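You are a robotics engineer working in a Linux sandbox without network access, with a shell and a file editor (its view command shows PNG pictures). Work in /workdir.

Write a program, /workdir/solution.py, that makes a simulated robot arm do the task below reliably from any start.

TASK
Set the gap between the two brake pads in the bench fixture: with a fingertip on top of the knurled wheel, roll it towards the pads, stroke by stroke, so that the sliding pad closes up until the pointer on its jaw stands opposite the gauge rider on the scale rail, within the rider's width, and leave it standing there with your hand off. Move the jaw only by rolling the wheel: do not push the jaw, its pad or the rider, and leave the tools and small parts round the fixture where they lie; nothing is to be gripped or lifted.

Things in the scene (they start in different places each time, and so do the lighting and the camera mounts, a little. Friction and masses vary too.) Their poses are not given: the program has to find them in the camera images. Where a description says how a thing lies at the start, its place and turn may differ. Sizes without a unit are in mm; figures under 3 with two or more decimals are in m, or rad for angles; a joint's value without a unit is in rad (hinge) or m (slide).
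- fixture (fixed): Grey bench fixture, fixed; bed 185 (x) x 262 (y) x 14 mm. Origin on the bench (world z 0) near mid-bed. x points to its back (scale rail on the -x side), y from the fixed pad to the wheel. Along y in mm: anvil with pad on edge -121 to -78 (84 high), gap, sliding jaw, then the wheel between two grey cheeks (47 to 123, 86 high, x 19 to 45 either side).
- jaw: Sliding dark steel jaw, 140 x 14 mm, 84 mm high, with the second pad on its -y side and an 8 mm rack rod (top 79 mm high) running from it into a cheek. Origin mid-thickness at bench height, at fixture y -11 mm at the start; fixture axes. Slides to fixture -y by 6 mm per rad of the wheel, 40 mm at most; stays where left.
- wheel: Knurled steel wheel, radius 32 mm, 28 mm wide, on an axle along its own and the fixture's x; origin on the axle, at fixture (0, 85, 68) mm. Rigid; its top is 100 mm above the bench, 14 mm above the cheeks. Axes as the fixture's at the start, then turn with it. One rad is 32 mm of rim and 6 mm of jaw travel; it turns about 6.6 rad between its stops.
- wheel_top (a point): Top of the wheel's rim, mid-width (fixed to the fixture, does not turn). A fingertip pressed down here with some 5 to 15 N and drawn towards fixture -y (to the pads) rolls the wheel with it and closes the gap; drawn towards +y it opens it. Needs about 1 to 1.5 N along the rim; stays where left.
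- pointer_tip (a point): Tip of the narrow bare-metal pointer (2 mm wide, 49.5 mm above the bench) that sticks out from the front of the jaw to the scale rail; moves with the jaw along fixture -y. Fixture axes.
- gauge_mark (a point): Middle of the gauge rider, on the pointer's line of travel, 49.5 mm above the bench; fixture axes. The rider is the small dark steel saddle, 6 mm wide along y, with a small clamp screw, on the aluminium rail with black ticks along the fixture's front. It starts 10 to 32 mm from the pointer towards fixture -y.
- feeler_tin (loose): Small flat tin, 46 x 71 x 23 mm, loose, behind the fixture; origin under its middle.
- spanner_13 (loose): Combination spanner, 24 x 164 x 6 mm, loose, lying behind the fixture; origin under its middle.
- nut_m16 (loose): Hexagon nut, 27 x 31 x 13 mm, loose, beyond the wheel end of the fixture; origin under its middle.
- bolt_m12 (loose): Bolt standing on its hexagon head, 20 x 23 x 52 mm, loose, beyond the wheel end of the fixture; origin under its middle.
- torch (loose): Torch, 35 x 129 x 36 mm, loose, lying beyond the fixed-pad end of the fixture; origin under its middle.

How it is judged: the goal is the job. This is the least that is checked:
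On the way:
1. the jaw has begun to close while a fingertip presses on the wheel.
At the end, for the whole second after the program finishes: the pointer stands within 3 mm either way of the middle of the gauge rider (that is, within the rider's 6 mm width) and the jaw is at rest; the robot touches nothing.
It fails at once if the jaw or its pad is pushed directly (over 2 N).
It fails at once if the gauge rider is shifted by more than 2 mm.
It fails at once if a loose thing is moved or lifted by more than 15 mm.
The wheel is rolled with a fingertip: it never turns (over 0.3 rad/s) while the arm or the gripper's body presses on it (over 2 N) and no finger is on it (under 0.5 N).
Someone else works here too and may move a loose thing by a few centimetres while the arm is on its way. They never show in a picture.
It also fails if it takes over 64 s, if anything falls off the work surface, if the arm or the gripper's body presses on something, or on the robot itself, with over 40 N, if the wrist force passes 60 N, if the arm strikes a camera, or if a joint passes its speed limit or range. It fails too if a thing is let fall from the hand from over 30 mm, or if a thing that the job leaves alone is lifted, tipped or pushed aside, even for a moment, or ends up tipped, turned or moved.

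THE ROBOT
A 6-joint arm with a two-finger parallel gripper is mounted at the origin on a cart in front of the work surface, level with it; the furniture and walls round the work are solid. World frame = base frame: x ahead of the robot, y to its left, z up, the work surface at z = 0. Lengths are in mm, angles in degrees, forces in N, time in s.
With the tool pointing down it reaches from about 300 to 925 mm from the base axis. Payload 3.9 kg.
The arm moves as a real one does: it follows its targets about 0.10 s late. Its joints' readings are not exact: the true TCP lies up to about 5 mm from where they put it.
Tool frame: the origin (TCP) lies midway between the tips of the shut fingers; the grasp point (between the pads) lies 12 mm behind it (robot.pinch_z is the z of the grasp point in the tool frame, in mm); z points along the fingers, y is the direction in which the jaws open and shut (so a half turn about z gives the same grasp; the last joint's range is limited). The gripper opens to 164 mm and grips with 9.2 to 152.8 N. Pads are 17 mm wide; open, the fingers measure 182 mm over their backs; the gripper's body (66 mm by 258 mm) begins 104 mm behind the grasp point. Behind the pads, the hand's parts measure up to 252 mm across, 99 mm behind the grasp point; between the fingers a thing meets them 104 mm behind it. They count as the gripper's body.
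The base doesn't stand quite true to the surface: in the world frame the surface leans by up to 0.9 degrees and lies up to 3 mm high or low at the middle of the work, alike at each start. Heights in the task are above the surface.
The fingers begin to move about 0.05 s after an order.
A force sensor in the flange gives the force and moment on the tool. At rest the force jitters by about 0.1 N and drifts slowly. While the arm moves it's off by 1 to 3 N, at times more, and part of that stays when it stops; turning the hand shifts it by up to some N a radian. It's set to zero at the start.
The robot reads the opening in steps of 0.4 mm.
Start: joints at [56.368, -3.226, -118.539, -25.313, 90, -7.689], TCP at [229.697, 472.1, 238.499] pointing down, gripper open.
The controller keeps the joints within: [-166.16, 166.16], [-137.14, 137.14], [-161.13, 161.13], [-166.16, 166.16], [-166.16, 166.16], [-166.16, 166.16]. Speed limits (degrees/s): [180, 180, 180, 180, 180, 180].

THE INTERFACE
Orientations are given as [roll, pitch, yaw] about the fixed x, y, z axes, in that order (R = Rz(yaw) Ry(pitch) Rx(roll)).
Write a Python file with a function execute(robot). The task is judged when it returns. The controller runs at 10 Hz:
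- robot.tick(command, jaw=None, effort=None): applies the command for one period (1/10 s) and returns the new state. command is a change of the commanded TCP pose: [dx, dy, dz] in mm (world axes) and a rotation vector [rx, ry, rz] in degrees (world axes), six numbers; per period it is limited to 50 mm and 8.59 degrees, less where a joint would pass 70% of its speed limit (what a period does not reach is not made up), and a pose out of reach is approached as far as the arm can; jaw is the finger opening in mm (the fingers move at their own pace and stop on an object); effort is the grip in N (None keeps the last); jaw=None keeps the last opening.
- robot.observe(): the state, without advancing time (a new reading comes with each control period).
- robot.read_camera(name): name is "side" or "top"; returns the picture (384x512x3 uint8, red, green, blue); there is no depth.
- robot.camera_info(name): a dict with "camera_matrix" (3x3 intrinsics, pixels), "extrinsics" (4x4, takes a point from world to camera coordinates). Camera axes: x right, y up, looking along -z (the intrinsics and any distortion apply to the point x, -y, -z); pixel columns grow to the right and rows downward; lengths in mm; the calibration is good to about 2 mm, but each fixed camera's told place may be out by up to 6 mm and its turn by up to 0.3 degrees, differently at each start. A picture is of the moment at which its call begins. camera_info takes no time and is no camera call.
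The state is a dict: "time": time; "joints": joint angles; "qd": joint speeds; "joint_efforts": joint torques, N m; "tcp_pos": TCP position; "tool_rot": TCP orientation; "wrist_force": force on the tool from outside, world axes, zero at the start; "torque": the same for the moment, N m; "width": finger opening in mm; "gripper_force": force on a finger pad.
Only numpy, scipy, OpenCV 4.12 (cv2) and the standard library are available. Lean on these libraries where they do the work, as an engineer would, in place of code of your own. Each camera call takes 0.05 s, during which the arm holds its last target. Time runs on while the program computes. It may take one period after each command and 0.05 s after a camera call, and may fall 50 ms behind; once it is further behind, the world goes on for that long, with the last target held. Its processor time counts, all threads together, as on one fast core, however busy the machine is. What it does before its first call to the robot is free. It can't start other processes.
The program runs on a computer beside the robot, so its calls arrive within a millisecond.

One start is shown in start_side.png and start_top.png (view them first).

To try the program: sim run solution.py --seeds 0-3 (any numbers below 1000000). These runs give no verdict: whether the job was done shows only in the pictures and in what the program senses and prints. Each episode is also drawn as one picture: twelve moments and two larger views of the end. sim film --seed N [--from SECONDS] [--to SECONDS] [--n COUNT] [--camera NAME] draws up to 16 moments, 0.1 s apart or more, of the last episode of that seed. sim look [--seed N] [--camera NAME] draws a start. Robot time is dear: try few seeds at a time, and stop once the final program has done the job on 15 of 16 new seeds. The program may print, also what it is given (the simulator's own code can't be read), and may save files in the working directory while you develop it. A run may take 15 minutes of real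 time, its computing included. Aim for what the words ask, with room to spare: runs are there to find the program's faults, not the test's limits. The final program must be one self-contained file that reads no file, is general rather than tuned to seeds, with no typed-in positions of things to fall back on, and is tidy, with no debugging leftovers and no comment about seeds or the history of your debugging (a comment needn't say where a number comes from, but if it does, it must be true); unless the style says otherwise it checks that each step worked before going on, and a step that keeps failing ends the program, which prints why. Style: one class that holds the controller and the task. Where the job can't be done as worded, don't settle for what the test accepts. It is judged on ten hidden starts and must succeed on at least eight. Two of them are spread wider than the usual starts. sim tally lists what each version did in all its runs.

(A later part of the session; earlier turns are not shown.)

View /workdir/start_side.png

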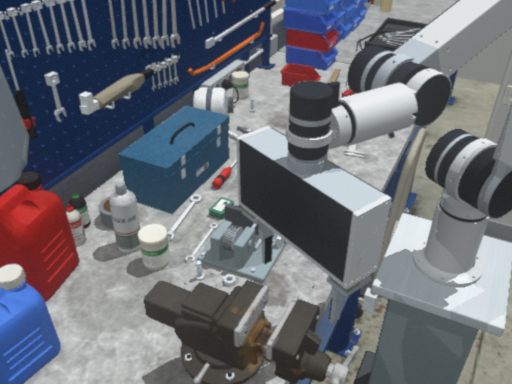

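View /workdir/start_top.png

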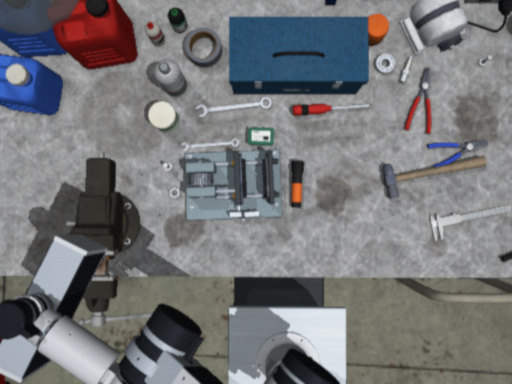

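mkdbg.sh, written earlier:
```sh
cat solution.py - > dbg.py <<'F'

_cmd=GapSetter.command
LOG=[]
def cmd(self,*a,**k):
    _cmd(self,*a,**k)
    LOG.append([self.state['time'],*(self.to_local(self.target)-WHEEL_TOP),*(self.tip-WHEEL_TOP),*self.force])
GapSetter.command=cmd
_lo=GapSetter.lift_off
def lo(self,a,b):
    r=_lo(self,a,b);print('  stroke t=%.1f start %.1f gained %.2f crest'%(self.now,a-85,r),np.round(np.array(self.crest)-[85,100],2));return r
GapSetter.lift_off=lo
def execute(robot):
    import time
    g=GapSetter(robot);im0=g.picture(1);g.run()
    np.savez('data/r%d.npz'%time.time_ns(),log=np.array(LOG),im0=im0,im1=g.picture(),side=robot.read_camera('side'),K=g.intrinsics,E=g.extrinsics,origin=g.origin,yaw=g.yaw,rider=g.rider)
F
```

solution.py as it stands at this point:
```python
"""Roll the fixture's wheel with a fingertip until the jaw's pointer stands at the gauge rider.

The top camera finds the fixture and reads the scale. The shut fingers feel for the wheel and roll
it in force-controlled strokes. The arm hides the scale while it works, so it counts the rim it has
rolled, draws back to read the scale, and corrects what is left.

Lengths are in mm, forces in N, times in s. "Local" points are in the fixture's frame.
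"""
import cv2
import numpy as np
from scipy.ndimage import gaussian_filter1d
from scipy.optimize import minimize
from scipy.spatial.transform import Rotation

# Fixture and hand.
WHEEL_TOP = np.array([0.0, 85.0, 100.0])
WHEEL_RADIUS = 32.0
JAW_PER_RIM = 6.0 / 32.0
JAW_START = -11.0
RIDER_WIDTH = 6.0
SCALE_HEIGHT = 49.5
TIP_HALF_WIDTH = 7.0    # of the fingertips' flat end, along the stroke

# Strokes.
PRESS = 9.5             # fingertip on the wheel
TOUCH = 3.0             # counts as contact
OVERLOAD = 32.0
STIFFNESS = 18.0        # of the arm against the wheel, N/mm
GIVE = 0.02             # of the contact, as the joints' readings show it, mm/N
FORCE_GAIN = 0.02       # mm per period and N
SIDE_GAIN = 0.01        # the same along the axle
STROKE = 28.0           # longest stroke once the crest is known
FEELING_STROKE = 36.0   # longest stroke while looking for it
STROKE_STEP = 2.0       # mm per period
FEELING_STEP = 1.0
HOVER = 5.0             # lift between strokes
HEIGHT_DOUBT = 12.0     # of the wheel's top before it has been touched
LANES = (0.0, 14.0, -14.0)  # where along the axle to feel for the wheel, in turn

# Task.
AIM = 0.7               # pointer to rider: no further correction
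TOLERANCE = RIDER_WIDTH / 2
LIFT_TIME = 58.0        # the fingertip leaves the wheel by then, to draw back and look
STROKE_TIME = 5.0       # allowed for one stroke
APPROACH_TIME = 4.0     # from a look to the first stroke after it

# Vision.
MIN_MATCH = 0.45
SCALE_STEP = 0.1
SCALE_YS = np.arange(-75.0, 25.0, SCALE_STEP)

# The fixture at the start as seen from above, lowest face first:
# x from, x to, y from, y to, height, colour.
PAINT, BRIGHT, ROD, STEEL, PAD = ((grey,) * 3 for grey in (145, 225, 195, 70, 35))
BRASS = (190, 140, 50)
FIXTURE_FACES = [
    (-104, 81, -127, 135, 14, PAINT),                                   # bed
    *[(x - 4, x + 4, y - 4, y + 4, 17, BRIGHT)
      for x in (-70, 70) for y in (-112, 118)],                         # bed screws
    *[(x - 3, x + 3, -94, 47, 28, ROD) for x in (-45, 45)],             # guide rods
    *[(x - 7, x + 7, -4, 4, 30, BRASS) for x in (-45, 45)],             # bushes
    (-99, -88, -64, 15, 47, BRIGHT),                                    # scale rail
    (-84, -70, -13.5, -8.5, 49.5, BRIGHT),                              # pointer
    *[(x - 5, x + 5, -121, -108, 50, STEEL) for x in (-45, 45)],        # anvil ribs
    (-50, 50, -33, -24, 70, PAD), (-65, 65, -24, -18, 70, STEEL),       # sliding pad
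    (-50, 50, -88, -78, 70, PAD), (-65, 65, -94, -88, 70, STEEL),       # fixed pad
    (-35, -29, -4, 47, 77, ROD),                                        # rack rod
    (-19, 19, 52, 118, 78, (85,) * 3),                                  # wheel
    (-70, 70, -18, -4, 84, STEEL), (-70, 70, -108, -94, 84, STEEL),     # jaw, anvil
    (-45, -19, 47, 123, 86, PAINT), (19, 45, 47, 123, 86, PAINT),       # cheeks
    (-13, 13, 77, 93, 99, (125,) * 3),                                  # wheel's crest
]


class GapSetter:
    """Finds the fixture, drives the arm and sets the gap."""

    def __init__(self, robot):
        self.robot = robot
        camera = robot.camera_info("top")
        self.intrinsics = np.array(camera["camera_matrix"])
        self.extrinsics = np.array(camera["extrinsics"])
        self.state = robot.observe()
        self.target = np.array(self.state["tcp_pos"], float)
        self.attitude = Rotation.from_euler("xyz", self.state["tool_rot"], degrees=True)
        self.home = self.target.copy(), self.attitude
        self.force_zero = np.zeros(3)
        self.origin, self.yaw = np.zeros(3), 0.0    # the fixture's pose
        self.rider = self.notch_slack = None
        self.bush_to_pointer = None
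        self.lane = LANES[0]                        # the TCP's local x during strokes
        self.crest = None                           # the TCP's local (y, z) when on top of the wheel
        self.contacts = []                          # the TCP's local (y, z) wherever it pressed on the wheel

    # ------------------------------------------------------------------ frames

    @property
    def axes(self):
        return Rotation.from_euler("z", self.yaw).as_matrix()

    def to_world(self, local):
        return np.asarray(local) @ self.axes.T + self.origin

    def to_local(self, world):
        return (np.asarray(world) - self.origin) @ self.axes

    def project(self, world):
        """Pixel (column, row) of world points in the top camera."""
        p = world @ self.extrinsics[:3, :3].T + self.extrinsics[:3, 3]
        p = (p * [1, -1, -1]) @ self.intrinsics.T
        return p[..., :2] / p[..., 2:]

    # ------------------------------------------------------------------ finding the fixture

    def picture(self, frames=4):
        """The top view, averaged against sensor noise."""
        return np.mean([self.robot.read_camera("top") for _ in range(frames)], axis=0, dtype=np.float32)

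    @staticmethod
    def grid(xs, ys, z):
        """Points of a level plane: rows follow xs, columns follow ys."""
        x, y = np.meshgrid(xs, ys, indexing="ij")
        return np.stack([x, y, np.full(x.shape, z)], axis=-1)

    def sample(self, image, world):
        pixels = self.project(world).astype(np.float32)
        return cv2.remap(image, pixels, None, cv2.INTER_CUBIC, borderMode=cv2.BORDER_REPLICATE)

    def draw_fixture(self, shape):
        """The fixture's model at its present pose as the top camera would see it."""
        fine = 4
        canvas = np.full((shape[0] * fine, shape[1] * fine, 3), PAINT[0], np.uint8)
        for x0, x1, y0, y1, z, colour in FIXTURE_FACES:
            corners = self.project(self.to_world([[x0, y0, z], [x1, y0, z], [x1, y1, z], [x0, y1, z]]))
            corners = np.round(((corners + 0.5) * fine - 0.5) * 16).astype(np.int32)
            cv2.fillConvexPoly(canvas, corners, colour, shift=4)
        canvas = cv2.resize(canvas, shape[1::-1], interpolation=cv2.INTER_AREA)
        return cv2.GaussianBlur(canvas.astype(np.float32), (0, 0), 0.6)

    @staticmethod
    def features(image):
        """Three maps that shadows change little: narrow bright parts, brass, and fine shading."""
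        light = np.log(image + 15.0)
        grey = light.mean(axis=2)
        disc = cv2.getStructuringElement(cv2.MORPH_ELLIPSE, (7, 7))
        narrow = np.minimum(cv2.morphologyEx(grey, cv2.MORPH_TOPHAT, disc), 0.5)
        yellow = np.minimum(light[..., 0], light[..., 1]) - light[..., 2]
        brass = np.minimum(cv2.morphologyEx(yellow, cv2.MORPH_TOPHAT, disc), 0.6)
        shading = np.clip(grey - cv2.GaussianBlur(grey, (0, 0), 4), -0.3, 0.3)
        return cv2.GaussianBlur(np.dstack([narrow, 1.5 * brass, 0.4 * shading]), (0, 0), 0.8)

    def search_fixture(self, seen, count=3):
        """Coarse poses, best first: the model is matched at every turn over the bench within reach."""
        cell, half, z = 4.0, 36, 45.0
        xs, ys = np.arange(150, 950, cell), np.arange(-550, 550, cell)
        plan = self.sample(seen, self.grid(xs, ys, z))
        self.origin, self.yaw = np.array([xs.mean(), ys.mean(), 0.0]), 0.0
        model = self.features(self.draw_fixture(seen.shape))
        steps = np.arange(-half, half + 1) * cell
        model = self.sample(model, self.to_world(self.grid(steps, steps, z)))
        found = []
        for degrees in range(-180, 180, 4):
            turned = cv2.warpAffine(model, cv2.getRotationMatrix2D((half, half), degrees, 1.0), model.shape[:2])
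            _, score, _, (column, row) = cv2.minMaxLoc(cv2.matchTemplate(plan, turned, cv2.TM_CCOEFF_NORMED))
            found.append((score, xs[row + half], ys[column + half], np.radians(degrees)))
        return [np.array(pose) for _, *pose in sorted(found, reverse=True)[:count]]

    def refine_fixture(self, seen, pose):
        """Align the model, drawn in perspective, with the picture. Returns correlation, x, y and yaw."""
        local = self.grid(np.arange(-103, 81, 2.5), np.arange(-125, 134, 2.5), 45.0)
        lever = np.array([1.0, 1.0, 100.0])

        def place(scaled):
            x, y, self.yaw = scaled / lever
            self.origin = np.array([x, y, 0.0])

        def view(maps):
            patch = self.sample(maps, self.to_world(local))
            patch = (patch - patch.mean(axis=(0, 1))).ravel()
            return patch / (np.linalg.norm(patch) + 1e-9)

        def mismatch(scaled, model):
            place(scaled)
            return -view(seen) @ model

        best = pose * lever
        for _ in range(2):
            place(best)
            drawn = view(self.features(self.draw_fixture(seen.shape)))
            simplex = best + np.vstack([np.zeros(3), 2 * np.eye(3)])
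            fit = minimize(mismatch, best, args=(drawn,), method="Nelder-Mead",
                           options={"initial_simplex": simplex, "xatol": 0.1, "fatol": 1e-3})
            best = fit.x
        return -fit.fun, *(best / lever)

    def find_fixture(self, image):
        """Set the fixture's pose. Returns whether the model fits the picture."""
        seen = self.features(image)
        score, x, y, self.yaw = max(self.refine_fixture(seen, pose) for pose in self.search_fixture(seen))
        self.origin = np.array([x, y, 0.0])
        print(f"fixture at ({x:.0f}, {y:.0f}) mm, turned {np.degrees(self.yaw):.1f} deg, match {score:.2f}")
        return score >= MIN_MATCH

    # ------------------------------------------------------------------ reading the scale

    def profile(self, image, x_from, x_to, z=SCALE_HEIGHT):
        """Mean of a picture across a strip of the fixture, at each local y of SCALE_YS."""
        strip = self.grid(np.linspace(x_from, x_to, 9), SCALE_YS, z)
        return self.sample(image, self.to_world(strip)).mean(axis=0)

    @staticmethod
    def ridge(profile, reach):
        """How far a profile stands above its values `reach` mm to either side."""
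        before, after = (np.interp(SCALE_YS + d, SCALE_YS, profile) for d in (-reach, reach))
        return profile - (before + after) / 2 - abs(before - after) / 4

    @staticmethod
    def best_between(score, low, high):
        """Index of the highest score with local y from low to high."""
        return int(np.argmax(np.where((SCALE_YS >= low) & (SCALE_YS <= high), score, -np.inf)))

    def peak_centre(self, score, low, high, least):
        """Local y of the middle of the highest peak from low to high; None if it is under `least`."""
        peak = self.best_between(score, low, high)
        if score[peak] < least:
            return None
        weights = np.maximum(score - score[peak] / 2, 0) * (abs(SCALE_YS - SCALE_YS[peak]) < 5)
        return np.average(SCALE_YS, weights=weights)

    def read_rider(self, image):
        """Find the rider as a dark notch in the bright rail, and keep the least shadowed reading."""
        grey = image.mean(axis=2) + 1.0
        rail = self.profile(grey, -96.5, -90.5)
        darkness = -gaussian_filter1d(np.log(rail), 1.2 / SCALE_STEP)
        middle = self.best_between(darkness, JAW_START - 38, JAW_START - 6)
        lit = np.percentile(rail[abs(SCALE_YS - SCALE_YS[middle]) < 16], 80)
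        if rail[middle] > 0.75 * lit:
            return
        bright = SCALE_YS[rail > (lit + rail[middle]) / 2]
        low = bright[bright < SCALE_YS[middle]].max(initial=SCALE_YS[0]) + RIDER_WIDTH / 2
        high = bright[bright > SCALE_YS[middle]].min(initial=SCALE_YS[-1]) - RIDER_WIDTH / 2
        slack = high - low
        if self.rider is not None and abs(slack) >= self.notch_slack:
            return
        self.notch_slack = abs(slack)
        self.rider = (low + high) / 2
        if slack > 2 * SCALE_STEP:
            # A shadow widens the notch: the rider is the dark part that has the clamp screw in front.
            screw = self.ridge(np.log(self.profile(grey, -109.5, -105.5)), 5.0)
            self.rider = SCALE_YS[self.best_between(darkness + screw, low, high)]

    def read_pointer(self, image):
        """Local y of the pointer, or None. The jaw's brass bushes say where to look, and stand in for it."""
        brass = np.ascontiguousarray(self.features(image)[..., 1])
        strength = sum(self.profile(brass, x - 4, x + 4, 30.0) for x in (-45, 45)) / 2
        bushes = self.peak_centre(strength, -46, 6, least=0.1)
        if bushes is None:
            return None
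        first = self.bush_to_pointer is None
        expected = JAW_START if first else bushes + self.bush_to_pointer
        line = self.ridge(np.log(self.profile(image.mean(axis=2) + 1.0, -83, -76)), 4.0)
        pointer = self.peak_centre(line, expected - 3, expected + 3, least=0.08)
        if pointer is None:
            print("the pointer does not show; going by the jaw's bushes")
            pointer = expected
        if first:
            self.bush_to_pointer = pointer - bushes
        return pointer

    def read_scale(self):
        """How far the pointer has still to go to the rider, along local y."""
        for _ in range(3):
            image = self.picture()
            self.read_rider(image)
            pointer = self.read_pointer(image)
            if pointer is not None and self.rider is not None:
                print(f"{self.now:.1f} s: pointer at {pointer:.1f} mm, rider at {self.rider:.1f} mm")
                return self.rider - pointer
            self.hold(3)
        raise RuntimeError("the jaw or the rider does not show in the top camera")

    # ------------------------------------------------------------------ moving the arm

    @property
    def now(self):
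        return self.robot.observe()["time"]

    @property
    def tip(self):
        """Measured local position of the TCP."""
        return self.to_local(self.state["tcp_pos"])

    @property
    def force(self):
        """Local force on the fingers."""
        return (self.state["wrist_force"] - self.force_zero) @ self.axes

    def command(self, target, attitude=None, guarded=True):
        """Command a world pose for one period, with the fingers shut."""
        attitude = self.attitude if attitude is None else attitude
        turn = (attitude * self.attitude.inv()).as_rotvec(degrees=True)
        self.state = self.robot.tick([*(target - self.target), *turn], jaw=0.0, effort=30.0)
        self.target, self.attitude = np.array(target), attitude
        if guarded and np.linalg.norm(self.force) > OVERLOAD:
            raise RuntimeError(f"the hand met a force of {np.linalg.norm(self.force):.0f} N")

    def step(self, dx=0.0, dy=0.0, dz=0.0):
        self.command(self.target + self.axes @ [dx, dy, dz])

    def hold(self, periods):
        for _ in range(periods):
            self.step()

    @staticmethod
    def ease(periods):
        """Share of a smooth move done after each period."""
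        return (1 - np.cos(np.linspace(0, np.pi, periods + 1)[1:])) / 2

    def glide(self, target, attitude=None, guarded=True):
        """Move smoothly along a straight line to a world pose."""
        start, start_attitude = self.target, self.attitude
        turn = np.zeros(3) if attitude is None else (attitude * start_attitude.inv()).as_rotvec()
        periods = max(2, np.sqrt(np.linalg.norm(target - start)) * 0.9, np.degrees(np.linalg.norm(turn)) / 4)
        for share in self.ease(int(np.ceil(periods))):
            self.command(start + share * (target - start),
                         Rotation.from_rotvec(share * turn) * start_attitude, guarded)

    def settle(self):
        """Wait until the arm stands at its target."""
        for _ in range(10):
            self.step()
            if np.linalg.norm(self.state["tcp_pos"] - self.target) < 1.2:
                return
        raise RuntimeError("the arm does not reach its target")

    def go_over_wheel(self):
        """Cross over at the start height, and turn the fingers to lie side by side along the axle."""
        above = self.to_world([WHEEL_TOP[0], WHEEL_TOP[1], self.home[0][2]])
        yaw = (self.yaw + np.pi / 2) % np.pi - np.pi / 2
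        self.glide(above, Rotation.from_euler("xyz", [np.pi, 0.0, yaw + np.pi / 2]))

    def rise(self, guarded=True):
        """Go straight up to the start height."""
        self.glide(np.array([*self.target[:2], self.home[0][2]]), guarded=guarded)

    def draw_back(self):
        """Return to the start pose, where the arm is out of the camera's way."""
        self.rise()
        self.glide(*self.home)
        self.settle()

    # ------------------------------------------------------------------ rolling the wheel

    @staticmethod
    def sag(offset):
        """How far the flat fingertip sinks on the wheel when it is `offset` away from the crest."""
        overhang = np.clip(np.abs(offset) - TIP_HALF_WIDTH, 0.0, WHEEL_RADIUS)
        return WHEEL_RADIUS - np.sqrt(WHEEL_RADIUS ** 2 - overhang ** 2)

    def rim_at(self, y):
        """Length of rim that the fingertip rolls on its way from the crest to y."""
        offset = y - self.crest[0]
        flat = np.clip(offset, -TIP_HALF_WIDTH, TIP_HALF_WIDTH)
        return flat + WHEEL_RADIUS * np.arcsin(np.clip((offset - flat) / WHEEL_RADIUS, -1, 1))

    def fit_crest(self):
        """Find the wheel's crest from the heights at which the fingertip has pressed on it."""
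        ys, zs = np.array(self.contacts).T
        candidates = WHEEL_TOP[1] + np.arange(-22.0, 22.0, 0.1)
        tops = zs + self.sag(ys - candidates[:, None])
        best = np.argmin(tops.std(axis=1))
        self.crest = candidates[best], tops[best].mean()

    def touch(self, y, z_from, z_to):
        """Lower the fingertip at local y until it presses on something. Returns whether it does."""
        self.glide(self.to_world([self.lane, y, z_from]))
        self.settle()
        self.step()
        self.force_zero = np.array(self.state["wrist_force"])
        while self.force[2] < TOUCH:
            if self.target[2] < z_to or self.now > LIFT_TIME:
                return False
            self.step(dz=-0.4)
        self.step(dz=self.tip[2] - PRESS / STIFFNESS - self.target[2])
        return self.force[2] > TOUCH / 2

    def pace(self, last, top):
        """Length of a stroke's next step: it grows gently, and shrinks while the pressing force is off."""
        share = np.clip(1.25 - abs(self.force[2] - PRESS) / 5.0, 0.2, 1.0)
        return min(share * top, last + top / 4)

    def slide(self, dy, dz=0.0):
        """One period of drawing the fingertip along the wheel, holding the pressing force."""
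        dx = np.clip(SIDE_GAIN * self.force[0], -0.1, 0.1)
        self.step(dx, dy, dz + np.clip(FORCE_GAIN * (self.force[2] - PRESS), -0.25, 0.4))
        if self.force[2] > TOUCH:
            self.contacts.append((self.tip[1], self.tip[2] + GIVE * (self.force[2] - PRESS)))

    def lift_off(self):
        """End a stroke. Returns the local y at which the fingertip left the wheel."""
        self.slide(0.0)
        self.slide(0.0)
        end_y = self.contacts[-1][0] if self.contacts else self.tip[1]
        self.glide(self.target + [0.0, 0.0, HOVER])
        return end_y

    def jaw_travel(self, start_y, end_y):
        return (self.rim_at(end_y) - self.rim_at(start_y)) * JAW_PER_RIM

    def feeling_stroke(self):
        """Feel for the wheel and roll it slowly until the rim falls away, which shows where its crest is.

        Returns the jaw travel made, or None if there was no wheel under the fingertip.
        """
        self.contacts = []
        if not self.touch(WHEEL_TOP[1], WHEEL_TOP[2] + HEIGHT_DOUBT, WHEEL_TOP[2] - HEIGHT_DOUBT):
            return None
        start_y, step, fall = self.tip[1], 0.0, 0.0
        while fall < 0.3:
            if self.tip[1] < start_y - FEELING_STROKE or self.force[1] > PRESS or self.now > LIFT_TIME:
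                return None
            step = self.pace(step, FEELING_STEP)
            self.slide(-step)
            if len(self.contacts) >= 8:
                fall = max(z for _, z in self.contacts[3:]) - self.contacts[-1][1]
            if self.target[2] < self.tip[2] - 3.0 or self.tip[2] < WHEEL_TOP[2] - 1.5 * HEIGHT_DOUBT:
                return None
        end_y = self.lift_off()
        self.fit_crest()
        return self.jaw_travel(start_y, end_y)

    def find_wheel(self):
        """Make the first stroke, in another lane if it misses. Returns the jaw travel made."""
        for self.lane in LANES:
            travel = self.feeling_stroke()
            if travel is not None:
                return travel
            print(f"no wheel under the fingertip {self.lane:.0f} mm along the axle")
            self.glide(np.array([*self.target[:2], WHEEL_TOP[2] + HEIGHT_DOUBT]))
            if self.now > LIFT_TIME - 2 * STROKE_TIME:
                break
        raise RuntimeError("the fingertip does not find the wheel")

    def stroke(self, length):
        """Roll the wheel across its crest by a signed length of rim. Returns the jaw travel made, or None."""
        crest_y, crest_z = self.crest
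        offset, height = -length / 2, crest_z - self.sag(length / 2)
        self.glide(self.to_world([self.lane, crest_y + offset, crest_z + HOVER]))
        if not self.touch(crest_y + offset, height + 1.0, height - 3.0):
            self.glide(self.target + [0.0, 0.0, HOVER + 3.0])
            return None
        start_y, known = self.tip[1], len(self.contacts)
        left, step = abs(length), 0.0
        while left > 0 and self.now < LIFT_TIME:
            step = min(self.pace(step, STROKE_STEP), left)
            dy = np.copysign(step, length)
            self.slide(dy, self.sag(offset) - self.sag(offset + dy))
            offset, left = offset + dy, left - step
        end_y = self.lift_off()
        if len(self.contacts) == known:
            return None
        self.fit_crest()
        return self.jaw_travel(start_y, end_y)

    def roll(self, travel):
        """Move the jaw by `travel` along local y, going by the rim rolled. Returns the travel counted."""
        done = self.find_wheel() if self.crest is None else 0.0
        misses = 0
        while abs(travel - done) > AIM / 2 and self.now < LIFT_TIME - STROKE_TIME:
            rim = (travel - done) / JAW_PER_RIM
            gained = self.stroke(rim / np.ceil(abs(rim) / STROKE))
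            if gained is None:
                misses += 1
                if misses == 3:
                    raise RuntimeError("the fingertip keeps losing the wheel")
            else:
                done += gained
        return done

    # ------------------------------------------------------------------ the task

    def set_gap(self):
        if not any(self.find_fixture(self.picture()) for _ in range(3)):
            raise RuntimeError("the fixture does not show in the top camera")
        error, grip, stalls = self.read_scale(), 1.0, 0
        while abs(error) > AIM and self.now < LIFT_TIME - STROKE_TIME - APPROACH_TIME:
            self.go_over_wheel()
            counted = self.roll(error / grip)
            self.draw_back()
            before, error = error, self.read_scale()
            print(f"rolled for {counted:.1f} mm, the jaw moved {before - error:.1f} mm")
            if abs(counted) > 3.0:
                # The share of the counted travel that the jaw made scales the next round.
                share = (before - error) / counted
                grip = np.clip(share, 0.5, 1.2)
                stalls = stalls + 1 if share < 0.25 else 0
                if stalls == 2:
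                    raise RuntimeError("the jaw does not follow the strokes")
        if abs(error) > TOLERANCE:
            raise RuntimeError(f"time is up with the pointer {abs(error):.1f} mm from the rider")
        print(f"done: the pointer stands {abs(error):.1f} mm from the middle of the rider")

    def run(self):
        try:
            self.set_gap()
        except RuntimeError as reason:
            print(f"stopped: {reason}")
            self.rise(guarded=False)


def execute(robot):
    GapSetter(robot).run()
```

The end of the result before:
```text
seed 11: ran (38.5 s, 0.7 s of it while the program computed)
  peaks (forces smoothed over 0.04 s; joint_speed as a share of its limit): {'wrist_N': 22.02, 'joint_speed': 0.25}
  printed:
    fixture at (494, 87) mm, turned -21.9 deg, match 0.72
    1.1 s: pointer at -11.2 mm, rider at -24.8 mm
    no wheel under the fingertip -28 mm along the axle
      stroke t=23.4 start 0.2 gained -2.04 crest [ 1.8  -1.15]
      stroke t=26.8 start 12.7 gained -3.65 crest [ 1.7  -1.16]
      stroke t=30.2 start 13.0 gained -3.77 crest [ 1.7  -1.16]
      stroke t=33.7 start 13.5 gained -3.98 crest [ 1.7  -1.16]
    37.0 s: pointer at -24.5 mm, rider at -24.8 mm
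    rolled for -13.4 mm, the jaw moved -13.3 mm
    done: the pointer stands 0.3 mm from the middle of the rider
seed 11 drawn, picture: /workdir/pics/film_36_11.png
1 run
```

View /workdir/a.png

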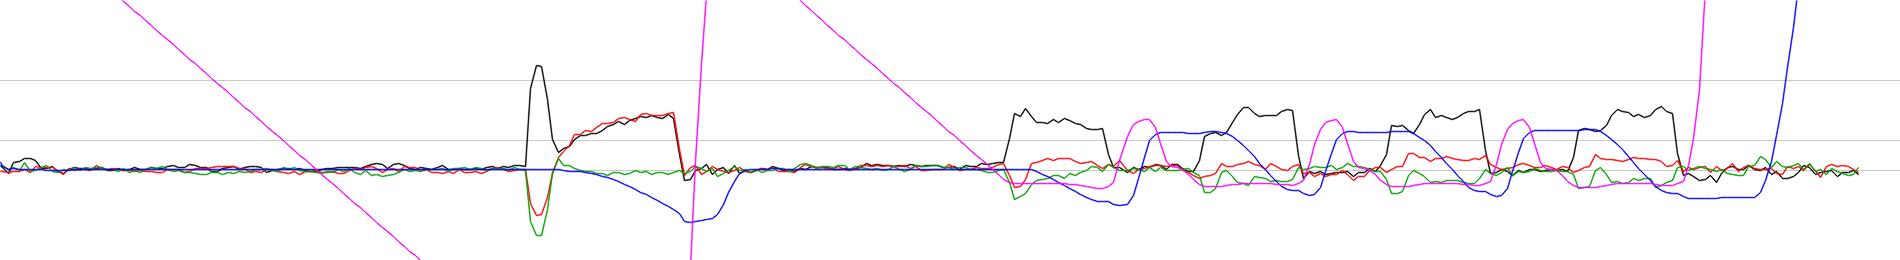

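```bash
cd /workdir; python3 - <<'E'
s=open('solution.py').read()
a='''        """Wait until the arm stands at its target."""
        for _ in range(10):
            self.step()
            if np.linalg.norm(self.state["tcp_pos"] - self.target) < 1.2:
                return
        raise RuntimeError("the arm does not reach its target")
'''
b='''        """Wait until the arm stands at its target, or as near as its joints' friction lets it."""
        for _ in range(6):
            self.step()
            short = np.linalg.norm(self.state["tcp_pos"] - self.target)
            if short < 1.2:
                return
        if short > 4.0:
            raise RuntimeError(f"the arm stops {short:.0f} mm short of its target")
'''
assert a in s
s=s.replace(a,b)
s=s.replace('''    def jaw_travel(self, start_y, end_y):
''','''    def jaw_travel(self, start_y, end_y):
        """Jaw travel for a stroke without slip between two local ys."""
''')
s=s.replace('''            if self.tip[1] < start_y - FEELING_STROKE or self.force[1] > PRESS or self.now > LIFT_TIME:
                return None
''','''            dragging = self.force[1] > PRESS or self.tip[1] < start_y - FEELING_STROKE
            astray = self.target[2] < self.tip[2] - 3.0 or self.tip[2] < WHEEL_TOP[2] - 1.5 * HEIGHT_DOUBT
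            if dragging or astray or self.now > LIFT_TIME:
                return None
''').replace('''            if self.target[2] < self.tip[2] - 3.0 or self.tip[2] < WHEEL_TOP[2] - 1.5 * HEIGHT_DOUBT:
                return None
''','')
open('solution.py','w').write(s)
E
sed -n 14,48p solution.py; sed -n '/def sag/,$p' solution.py; sim run solution.py --seeds 100-107
```

```text

# Fixture and hand.
WHEEL_TOP = np.array([0.0, 85.0, 100.0])
WHEEL_RADIUS = 32.0
JAW_PER_RIM = 6.0 / 32.0
JAW_START = -11.0
RIDER_WIDTH = 6.0
SCALE_HEIGHT = 49.5
TIP_HALF_WIDTH = 7.0    # of the fingertips' flat end, along the stroke

# Strokes.
PRESS = 9.5             # fingertip on the wheel
TOUCH = 3.0             # counts as contact
OVERLOAD = 32.0
STIFFNESS = 18.0        # of the arm against the wheel, N/mm
GIVE = 0.02             # of the contact, as the joints' readings show it, mm/N
FORCE_GAIN = 0.02       # mm per period and N
SIDE_GAIN = 0.01        # the same along the axle
STROKE = 28.0           # longest stroke once the crest is known
FEELING_STROKE = 36.0   # longest stroke while looking for it
STROKE_STEP = 2.0       # mm per period
FEELING_STEP = 1.0
HOVER = 5.0             # lift between strokes
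HEIGHT_DOUBT = 12.0     # of the wheel's top before it has been touched
LANES = (0.0, 14.0, -14.0)  # where along the axle to feel for the wheel, in turn

# Task.
AIM = 0.7               # pointer to rider: no further correction
TOLERANCE = RIDER_WIDTH / 2
LIFT_TIME = 58.0        # the fingertip leaves the wheel by then, to draw back and look
STROKE_TIME = 5.0       # allowed for one stroke
APPROACH_TIME = 4.0     # from a look to the first stroke after it

# Vision.
MIN_MATCH = 0.45
    def sag(offset):
        """How far the flat fingertip sinks on the wheel when it is `offset` away from the crest."""
        overhang = np.clip(np.abs(offset) - TIP_HALF_WIDTH, 0.0, WHEEL_RADIUS)
        return WHEEL_RADIUS - np.sqrt(WHEEL_RADIUS ** 2 - overhang ** 2)

    def rim_at(self, y):
        """Length of rim that the fingertip rolls on its way from the crest to y."""
        offset = y - self.crest[0]
        flat = np.clip(offset, -TIP_HALF_WIDTH, TIP_HALF_WIDTH)
        return flat + WHEEL_RADIUS * np.arcsin(np.clip((offset - flat) / WHEEL_RADIUS, -1, 1))

    def fit_crest(self):
        """Find the wheel's crest from the heights at which the fingertip has pressed on it."""
        ys, zs = np.array(self.contacts).T
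        candidates = WHEEL_TOP[1] + np.arange(-22.0, 22.0, 0.1)
        tops = zs + self.sag(ys - candidates[:, None])
        best = np.argmin(tops.std(axis=1))
        self.crest = candidates[best], tops[best].mean()

    def touch(self, y, z_from, z_to):
        """Lower the fingertip at local y until it presses on something. Returns whether it does."""
        self.glide(self.to_world([self.lane, y, z_from]))
        self.settle()
        self.step()
        self.force_zero = np.array(self.state["wrist_force"])
        while self.force[2] < TOUCH:
            if self.target[2] < z_to or self.now > LIFT_TIME:
                return False
            self.step(dz=-0.4)
        self.step(dz=self.tip[2] - PRESS / STIFFNESS - self.target[2])
        return self.force[2] > TOUCH / 2

    def pace(self, last, top):
        """Length of a stroke's next step: it grows gently, and shrinks while the pressing force is off."""
        share = np.clip(1.25 - abs(self.force[2] - PRESS) / 5.0, 0.2, 1.0)
        return min(share * top, last + top / 4)

    def slide(self, dy, dz=0.0):
        """One period of drawing the fingertip along the wheel, holding the pressing force."""
        dx = np.clip(SIDE_GAIN * self.force[0], -0.1, 0.1)
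        self.step(dx, dy, dz + np.clip(FORCE_GAIN * (self.force[2] - PRESS), -0.25, 0.4))
        if self.force[2] > TOUCH:
            self.contacts.append((self.tip[1], self.tip[2] + GIVE * (self.force[2] - PRESS)))

    def lift_off(self):
        """End a stroke. Returns the local y at which the fingertip left the wheel."""
        self.slide(0.0)
        self.slide(0.0)
        end_y = self.contacts[-1][0] if self.contacts else self.tip[1]
        self.glide(self.target + [0.0, 0.0, HOVER])
        return end_y

    def jaw_travel(self, start_y, end_y):
        """Jaw travel for a stroke without slip between two local ys."""
        return (self.rim_at(end_y) - self.rim_at(start_y)) * JAW_PER_RIM

    def feeling_stroke(self):
        """Feel for the wheel and roll it slowly until the rim falls away, which shows where its crest is.

        Returns the jaw travel made, or None if there was no wheel under the fingertip.
        """
        self.contacts = []
        if not self.touch(WHEEL_TOP[1], WHEEL_TOP[2] + HEIGHT_DOUBT, WHEEL_TOP[2] - HEIGHT_DOUBT):
            return None
        start_y, step, fall = self.tip[1], 0.0, 0.0
        while fall < 0.3:
            dragging = self.force[1] > PRESS or self.tip[1] < start_y - FEELING_STROKE
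            astray = self.target[2] < self.tip[2] - 3.0 or self.tip[2] < WHEEL_TOP[2] - 1.5 * HEIGHT_DOUBT
            if dragging or astray or self.now > LIFT_TIME:
                return None
            step = self.pace(step, FEELING_STEP)
            self.slide(-step)
            if len(self.contacts) >= 8:
                fall = max(z for _, z in self.contacts[3:]) - self.contacts[-1][1]
        end_y = self.lift_off()
        self.fit_crest()
        return self.jaw_travel(start_y, end_y)

    def find_wheel(self):
        """Make the first stroke, in another lane if it misses. Returns the jaw travel made."""
        for self.lane in LANES:
            travel = self.feeling_stroke()
            if travel is not None:
                return travel
            print(f"no wheel under the fingertip {self.lane:.0f} mm along the axle")
            self.glide(np.array([*self.target[:2], WHEEL_TOP[2] + HEIGHT_DOUBT]))
            if self.now > LIFT_TIME - 2 * STROKE_TIME:
                break
        raise RuntimeError("the fingertip does not find the wheel")

    def stroke(self, length):
        """Roll the wheel across its crest by a signed length of rim. Returns the jaw travel made, or None."""
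        crest_y, crest_z = self.crest
        offset, height = -length / 2, crest_z - self.sag(length / 2)
        self.glide(self.to_world([self.lane, crest_y + offset, crest_z + HOVER]))
        if not self.touch(crest_y + offset, height + 1.0, height - 3.0):
            self.glide(self.target + [0.0, 0.0, HOVER + 3.0])
            return None
        start_y, known = self.tip[1], len(self.contacts)
        left, step = abs(length), 0.0
        while left > 0 and self.now < LIFT_TIME:
            step = min(self.pace(step, STROKE_STEP), left)
            dy = np.copysign(step, length)
            self.slide(dy, self.sag(offset) - self.sag(offset + dy))
            offset, left = offset + dy, left - step
        end_y = self.lift_off()
        if len(self.contacts) == known:
            return None
        self.fit_crest()
        return self.jaw_travel(start_y, end_y)

    def roll(self, travel):
        """Move the jaw by `travel` along local y, going by the rim rolled. Returns the travel counted."""
        done = self.find_wheel() if self.crest is None else 0.0
        misses = 0
        while abs(travel - done) > AIM / 2 and self.now < LIFT_TIME - STROKE_TIME:
            rim = (travel - done) / JAW_PER_RIM
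            gained = self.stroke(rim / np.ceil(abs(rim) / STROKE))
            if gained is None:
                misses += 1
                if misses == 3:
                    raise RuntimeError("the fingertip keeps losing the wheel")
            else:
                done += gained
        return done

    # ------------------------------------------------------------------ the task

    def set_gap(self):
        if not any(self.find_fixture(self.picture()) for _ in range(3)):
            raise RuntimeError("the fixture does not show in the top camera")
        error, grip, stalls = self.read_scale(), 1.0, 0
        while abs(error) > AIM and self.now < LIFT_TIME - STROKE_TIME - APPROACH_TIME:
            self.go_over_wheel()
            counted = self.roll(error / grip)
            self.draw_back()
            before, error = error, self.read_scale()
            print(f"rolled for {counted:.1f} mm, the jaw moved {before - error:.1f} mm")
            if abs(counted) > 3.0:
                # The share of the counted travel that the jaw made scales the next round.
                share = (before - error) / counted
                grip = np.clip(share, 0.5, 1.2)
                stalls = stalls + 1 if share < 0.25 else 0
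                if stalls == 2:
                    raise RuntimeError("the jaw does not follow the strokes")
        if abs(error) > TOLERANCE:
            raise RuntimeError(f"time is up with the pointer {abs(error):.1f} mm from the rider")
        print(f"done: the pointer stands {abs(error):.1f} mm from the middle of the rider")

    def run(self):
        try:
            self.set_gap()
        except RuntimeError as reason:
            print(f"stopped: {reason}")
            self.rise(guarded=False)


def execute(robot):
    GapSetter(robot).run()
seed 100: ran (47.08 s, 0.78 s of it while the program computed)
  peaks (forces smoothed over 0.04 s; joint_speed as a share of its limit): {'wrist_N': 14.43, 'joint_speed': 0.28}
  printed:
    fixture at (500, -30) mm, turned -21.3 deg, match 0.68
    1.2 s: pointer at -11.8 mm, rider at -42.2 mm
    37.2 s: pointer at -41.5 mm, rider at -42.2 mm
    rolled for -30.1 mm, the jaw moved -29.7 mm
    45.8 s: pointer at -41.7 mm, rider at -42.2 mm
    rolled for -0.5 mm, the jaw moved -0.2 mm
    done: the pointer stands 0.5 mm from the middle of the rider
seed 101: ran (24.87 s, 0.67 s of it while the program computed)
  peaks (forces smoothed over 0.04 s; joint_speed as a share of its limit): {'wrist_N': 16.39, 'joint_speed': 0.39}
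  printed:
    fixture at (498, -12) mm, turned 0.8 deg, match 0.61
    1.1 s: pointer at -12.9 mm, rider at -28.1 mm
    23.6 s: pointer at -27.5 mm, rider at -28.1 mm
    rolled for -15.0 mm, the jaw moved -14.6 mm
    done: the pointer stands 0.6 mm from the middle of the rider
seed 102: ran (32.42 s, 0.62 s of it while the program computed)
  peaks (forces smoothed over 0.04 s; joint_speed as a share of its limit): {'wrist_N': 14.22, 'joint_speed': 0.33}
  printed:
    fixture at (503, -7) mm, turned -11.2 deg, match 0.68
    1.0 s: pointer at -12.1 mm, rider at -36.8 mm
    31.1 s: pointer at -36.2 mm, rider at -36.8 mm
    rolled for -24.5 mm, the jaw moved -24.1 mm
    done: the pointer stands 0.6 mm from the middle of the rider
seed 103: ran (36.61 s, 0.71 s of it while the program computed)
  peaks (forces smoothed over 0.04 s; joint_speed as a share of its limit): {'wrist_N': 22.07, 'joint_speed': 0.43}
  printed:
    fixture at (492, -23) mm, turned 11.4 deg, match 0.70
    1.1 s: pointer at -11.5 mm, rider at -40.5 mm
    35.3 s: pointer at -40.9 mm, rider at -40.5 mm
    rolled for -29.0 mm, the jaw moved -29.4 mm
    done: the pointer stands 0.4 mm from the middle of the rider
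seed 104: ran (28.56 s, 0.76 s of it while the program computed)
  peaks (forces smoothed over 0.04 s; joint_speed as a share of its limit): {'wrist_N': 11.94, 'joint_speed': 0.25}
  printed:
    fixture at (484, 126) mm, turned -17.9 deg, match 0.74
    1.2 s: pointer at -11.7 mm, rider at -30.1 mm
    27.3 s: pointer at -30.0 mm, rider at -30.1 mm
    rolled for -18.2 mm, the jaw moved -18.3 mm
    done: the pointer stands 0.1 mm from the middle of the rider
seed 105: ran (29.72 s, 0.92 s of it while the program computed)
  peaks (forces smoothed over 0.04 s; joint_speed as a share of its limit): {'wrist_N': 14.15, 'joint_speed': 0.32}
  printed:
    fixture at (520, 112) mm, turned -3.1 deg, match 0.65
    1.3 s: pointer at -10.7 mm, rider at -30.5 mm
    28.4 s: pointer at -30.8 mm, rider at -30.5 mm
    rolled for -19.5 mm, the jaw moved -20.0 mm
    done: the pointer stands 0.3 mm from the middle of the rider
seed 106: ran (28.69 s, 0.69 s of it while the program computed)
  peaks (forces smoothed over 0.04 s; joint_speed as a share of its limit): {'wrist_N': 15.72, 'joint_speed': 0.26}
  printed:
    fixture at (481, 103) mm, turned -17.6 deg, match 0.73
    1.1 s: pointer at -10.6 mm, rider at -29.5 mm
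    27.4 s: pointer at -29.5 mm, rider at -29.5 mm
    rolled for -18.7 mm, the jaw moved -19.0 mm
    done: the pointer stands 0.0 mm from the middle of the rider
seed 107: ran (37.36 s, 0.66 s of it while the program computed)
  peaks (forces smoothed over 0.04 s; joint_speed as a share of its limit): {'wrist_N': 16.16, 'joint_speed': 0.37}
  printed:
    fixture at (505, 129) mm, turned 6.5 deg, match 0.70
    1.1 s: pointer at -10.8 mm, rider at -31.5 mm
    27.9 s: pointer at -30.4 mm, rider at -31.5 mm
    rolled for -20.5 mm, the jaw moved -19.6 mm
    36.1 s: pointer at -31.8 mm, rider at -31.5 mm
    rolled for -0.9 mm, the jaw moved -1.3 mm
    done: the pointer stands 0.3 mm from the middle of the rider
seed 100 drawn, picture: /workdir/pics/film_44_100.png
seed 101 drawn, picture: /workdir/pics/film_44_101.png
seed 102 drawn, picture: /workdir/pics/film_44_102.png
seed 103 drawn, picture: /workdir/pics/film_44_103.png
seed 104 drawn, picture: /workdir/pics/film_44_104.png
seed 105 drawn, picture: /workdir/pics/film_44_105.png
seed 106 drawn, picture: /workdir/pics/film_44_106.png
seed 107 drawn, picture: /workdir/pics/film_44_107.png
8 run
```

```bash
cd /workdir; sim run solution.py --seeds 108-115 | grep -v drawn; sim tally; ls pics
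```

```text
seed 108: ran (25.62 s, 0.92 s of it while the program computed)
  peaks (forces smoothed over 0.04 s; joint_speed as a share of its limit): {'wrist_N': 13.98, 'joint_speed': 0.3}
  printed:
    fixture at (510, 89) mm, turned -9.3 deg, match 0.69
    1.3 s: pointer at -10.8 mm, rider at -27.1 mm
    24.3 s: pointer at -27.0 mm, rider at -27.1 mm
    rolled for -16.1 mm, the jaw moved -16.2 mm
    done: the pointer stands 0.1 mm from the middle of the rider
seed 109: ran (39.79 s, 0.79 s of it while the program computed)
  peaks (forces smoothed over 0.04 s; joint_speed as a share of its limit): {'wrist_N': 14.52, 'joint_speed': 0.29}
  printed:
    fixture at (466, 144) mm, turned -9.8 deg, match 0.74
    1.2 s: pointer at -10.6 mm, rider at -34.3 mm
    30.8 s: pointer at -33.5 mm, rider at -34.3 mm
    rolled for -23.5 mm, the jaw moved -22.9 mm
    38.5 s: pointer at -34.6 mm, rider at -34.3 mm
    rolled for -0.6 mm, the jaw moved -1.1 mm
    done: the pointer stands 0.3 mm from the middle of the rider
seed 110: ran (25.38 s, 0.78 s of it while the program computed)
  peaks (forces smoothed over 0.04 s; joint_speed as a share of its limit): {'wrist_N': 15.95, 'joint_speed': 0.32}
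  printed:
    fixture at (489, 125) mm, turned -2.9 deg, match 0.72
    1.2 s: pointer at -11.3 mm, rider at -26.7 mm
    24.1 s: pointer at -26.2 mm, rider at -26.7 mm
    rolled for -15.2 mm, the jaw moved -14.9 mm
    done: the pointer stands 0.5 mm from the middle of the rider
seed 111: ran (32.45 s, 0.65 s of it while the program computed)
  peaks (forces smoothed over 0.04 s; joint_speed as a share of its limit): {'wrist_N': 16.51, 'joint_speed': 0.39}
  printed:
    fixture at (502, 5) mm, turned 3.3 deg, match 0.74
    1.1 s: pointer at -12.6 mm, rider at -38.6 mm
    31.1 s: pointer at -38.6 mm, rider at -38.6 mm
    rolled for -25.8 mm, the jaw moved -25.9 mm
    done: the pointer stands 0.0 mm from the middle of the rider
seed 112: ran (22.77 s, 0.77 s of it while the program computed)
  peaks (forces smoothed over 0.04 s; joint_speed as a share of its limit): {'wrist_N': 13.98, 'joint_speed': 0.22}
  printed:
    fixture at (459, 169) mm, turned -22.3 deg, match 0.74
    1.2 s: pointer at -10.6 mm, rider at -23.7 mm
    21.5 s: pointer at -23.8 mm, rider at -23.7 mm
    rolled for -12.9 mm, the jaw moved -13.2 mm
    done: the pointer stands 0.1 mm from the middle of the rider
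seed 113: ran (28.72 s, 0.72 s of it while the program computed)
  peaks (forces smoothed over 0.04 s; joint_speed as a share of its limit): {'wrist_N': 16.68, 'joint_speed': 0.4}
  printed:
    fixture at (475, -22) mm, turned 1.4 deg, match 0.59
    1.1 s: pointer at -12.9 mm, rider at -31.8 mm
    27.4 s: pointer at -31.9 mm, rider at -31.8 mm
    rolled for -18.7 mm, the jaw moved -18.9 mm
    done: the pointer stands 0.1 mm from the middle of the rider
seed 114: ran (31.27 s, 0.78 s of it while the program computed)
  peaks (forces smoothed over 0.04 s; joint_speed as a share of its limit): {'wrist_N': 17.08, 'joint_speed': 0.43}
  printed:
    fixture at (477, -70) mm, turned 5.0 deg, match 0.64
    1.2 s: pointer at -12.4 mm, rider at -35.0 mm
    30.0 s: pointer at -35.7 mm, rider at -35.0 mm
    rolled for -22.6 mm, the jaw moved -23.3 mm
    done: the pointer stands 0.7 mm from the middle of the rider
seed 115: ran (21.52 s, 0.82 s of it while the program computed)
  peaks (forces smoothed over 0.04 s; joint_speed as a share of its limit): {'wrist_N': 16.22, 'joint_speed': 0.39}
  printed:
    fixture at (515, 121) mm, turned 9.8 deg, match 0.73
    1.2 s: pointer at -10.7 mm, rider at -20.4 mm
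    20.2 s: pointer at -20.4 mm, rider at -20.4 mm
    rolled for -9.5 mm, the jaw moved -9.7 mm
    done: the pointer stands 0.0 mm from the middle of the rider
8 run
version 1, grab.py: 4 runs, on seeds 0-3; peak wrist force 0 N, highest fall 0 mm, largest shift of a thing to be left alone 0 mm
version 2, exp.py: 1 runs, on seeds 0; peak wrist force 21 N, highest fall 0 mm, largest shift of a thing to be left alone 0 mm
version 3, grab.py: 20 runs, on seeds 4-23; peak wrist force 0 N, highest fall 0 mm, largest shift of a thing to be left alone 0 mm
version 4, dbg.py: 2 runs, on seeds 0-1; peak wrist force 24 N, highest fall 0 mm, largest shift of a thing to be left alone 0 mm
version 5, dbg.py: 4 runs, on seeds 1,11,20,23; peak wrist force 18 N, highest fall 0 mm, largest shift of a thing to be left alone 0 mm
version 6, st1.py: 1 runs, on seeds 23; peak wrist force 16 N, highest fall 0 mm, largest shift of a thing to be left alone 0 mm
version 7, st2.py: 1 runs, on seeds 20; peak wrist force 12 N, highest fall 0 mm, largest shift of a thing to be left alone 0 mm
version 8, st3.py: 1 runs, on seeds 11; peak wrist force 11 N, highest fall 0 mm, largest shift of a thing to be left alone 0 mm
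version 9, st4.py: 1 runs, on seeds 0; peak wrist force 14 N, highest fall 0 mm, largest shift of a thing to be left alone 0 mm
version 10, st3.py: 1 runs, on seeds 11; peak wrist force 22 N, highest fall 0 mm, largest shift of a thing to be left alone 0 mm
version 11, solution.py as it stands: 16 runs, on seeds 100-115; peak wrist force 22 N, highest fall 0 mm, largest shift of a thing to be left alone 0 mm
film_27_0.png
film_27_1.png
film_31_1.png
film_31_11.png
film_31_20.png
film_31_23.png
film_32_23.png
film_33_20.png
film_34_11.png
film_35_0.png
film_36_11.png
film_44_100.png
film_44_101.png
film_44_102.png
film_44_103.png
film_44_104.png
film_44_105.png
film_44_106.png
film_44_107.png
film_52_108.png
film_52_109.png
film_52_110.png
film_52_111.png
film_52_112.png
film_52_113.png
film_52_114.png
film_52_115.png
film_5_0.png
look_1.png
```

```bash
cd /workdir; python3 - <<'E'
import cv2,glob,numpy as np
P=[(500,-30,-21.3),(498,-12,.8),(503,-7,-11.2),(492,-23,11.4),(484,126,-17.9),(520,112,-3.1),(481,103,-17.6),(505,129,6.5),(510,89,-9.3),(466,144,-9.8),(489,125,-2.9),(502,5,3.3),(459,169,-22.3),(475,-22,1.4),(477,-70,5),(515,121,9.8)]
o=[]
for n,(x,y,a) in zip(range(100,116),P):
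    im=cv2.imread(glob.glob('pics/film_*_%d.png'%n)[0])[675:,:600]
    r=np.radians(a);X=x-80*np.cos(r)+30*np.sin(r);Y=y-80*np.sin(r)-30*np.cos(r)
    u=(253.5+(98-Y)*.385)*600/512;v=(187+(485-X)*.385)*600/512
    M=cv2.getRotationMatrix2D((u,v),-a,7);M[:,2]+=np.array([230-u,210-v])
    c=cv2.warpAffine(im,M,(460,420),flags=cv2.INTER_CUBIC);cv2.putText(c,str(n),(5,25),0,.8,(0,0,255),2);o.append(c)
cv2.imwrite('a.png',np.vstack([np.hstack(o[i:i+4]) for i in range(0,16,4)]))
E
mkdir -p dev; mv st?.py dbg.py exp.py base.py grab.py off*.py v.py g.py r.py pl.py fit.py mkdbg.sh poses.pk data b.png s.png t.png dev/; grep -n "dbg\|seed\|open(" solution.py; ls
```

View /workdir/a.png

```text
a.png
dev
pics
solution.py
start_side.png
start_top.png
```

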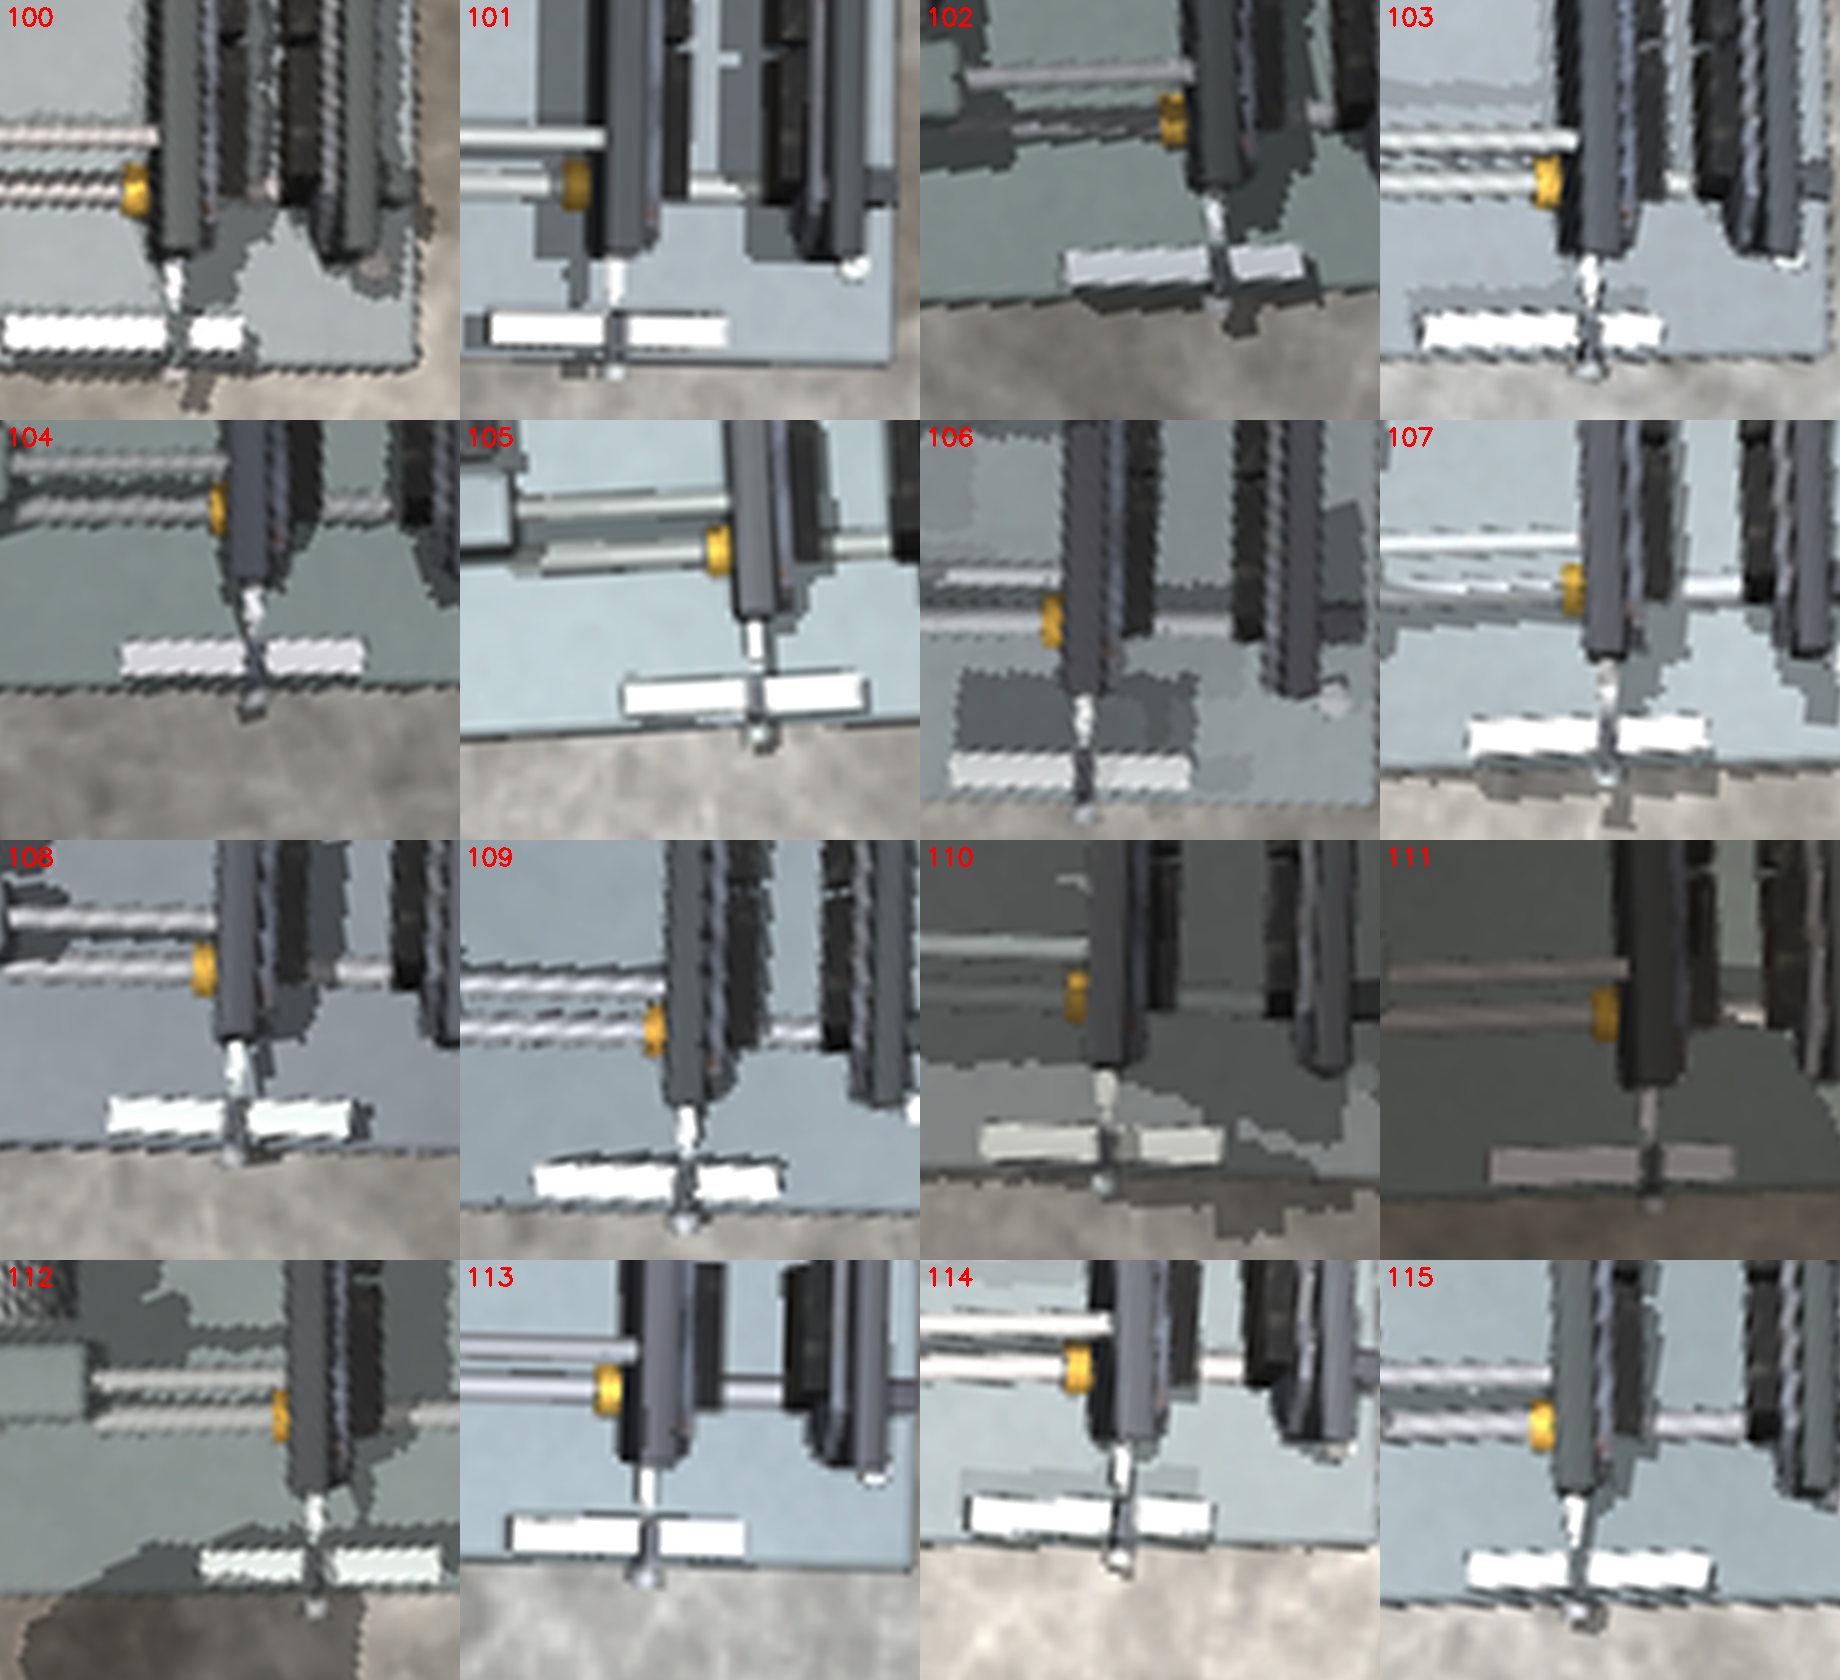

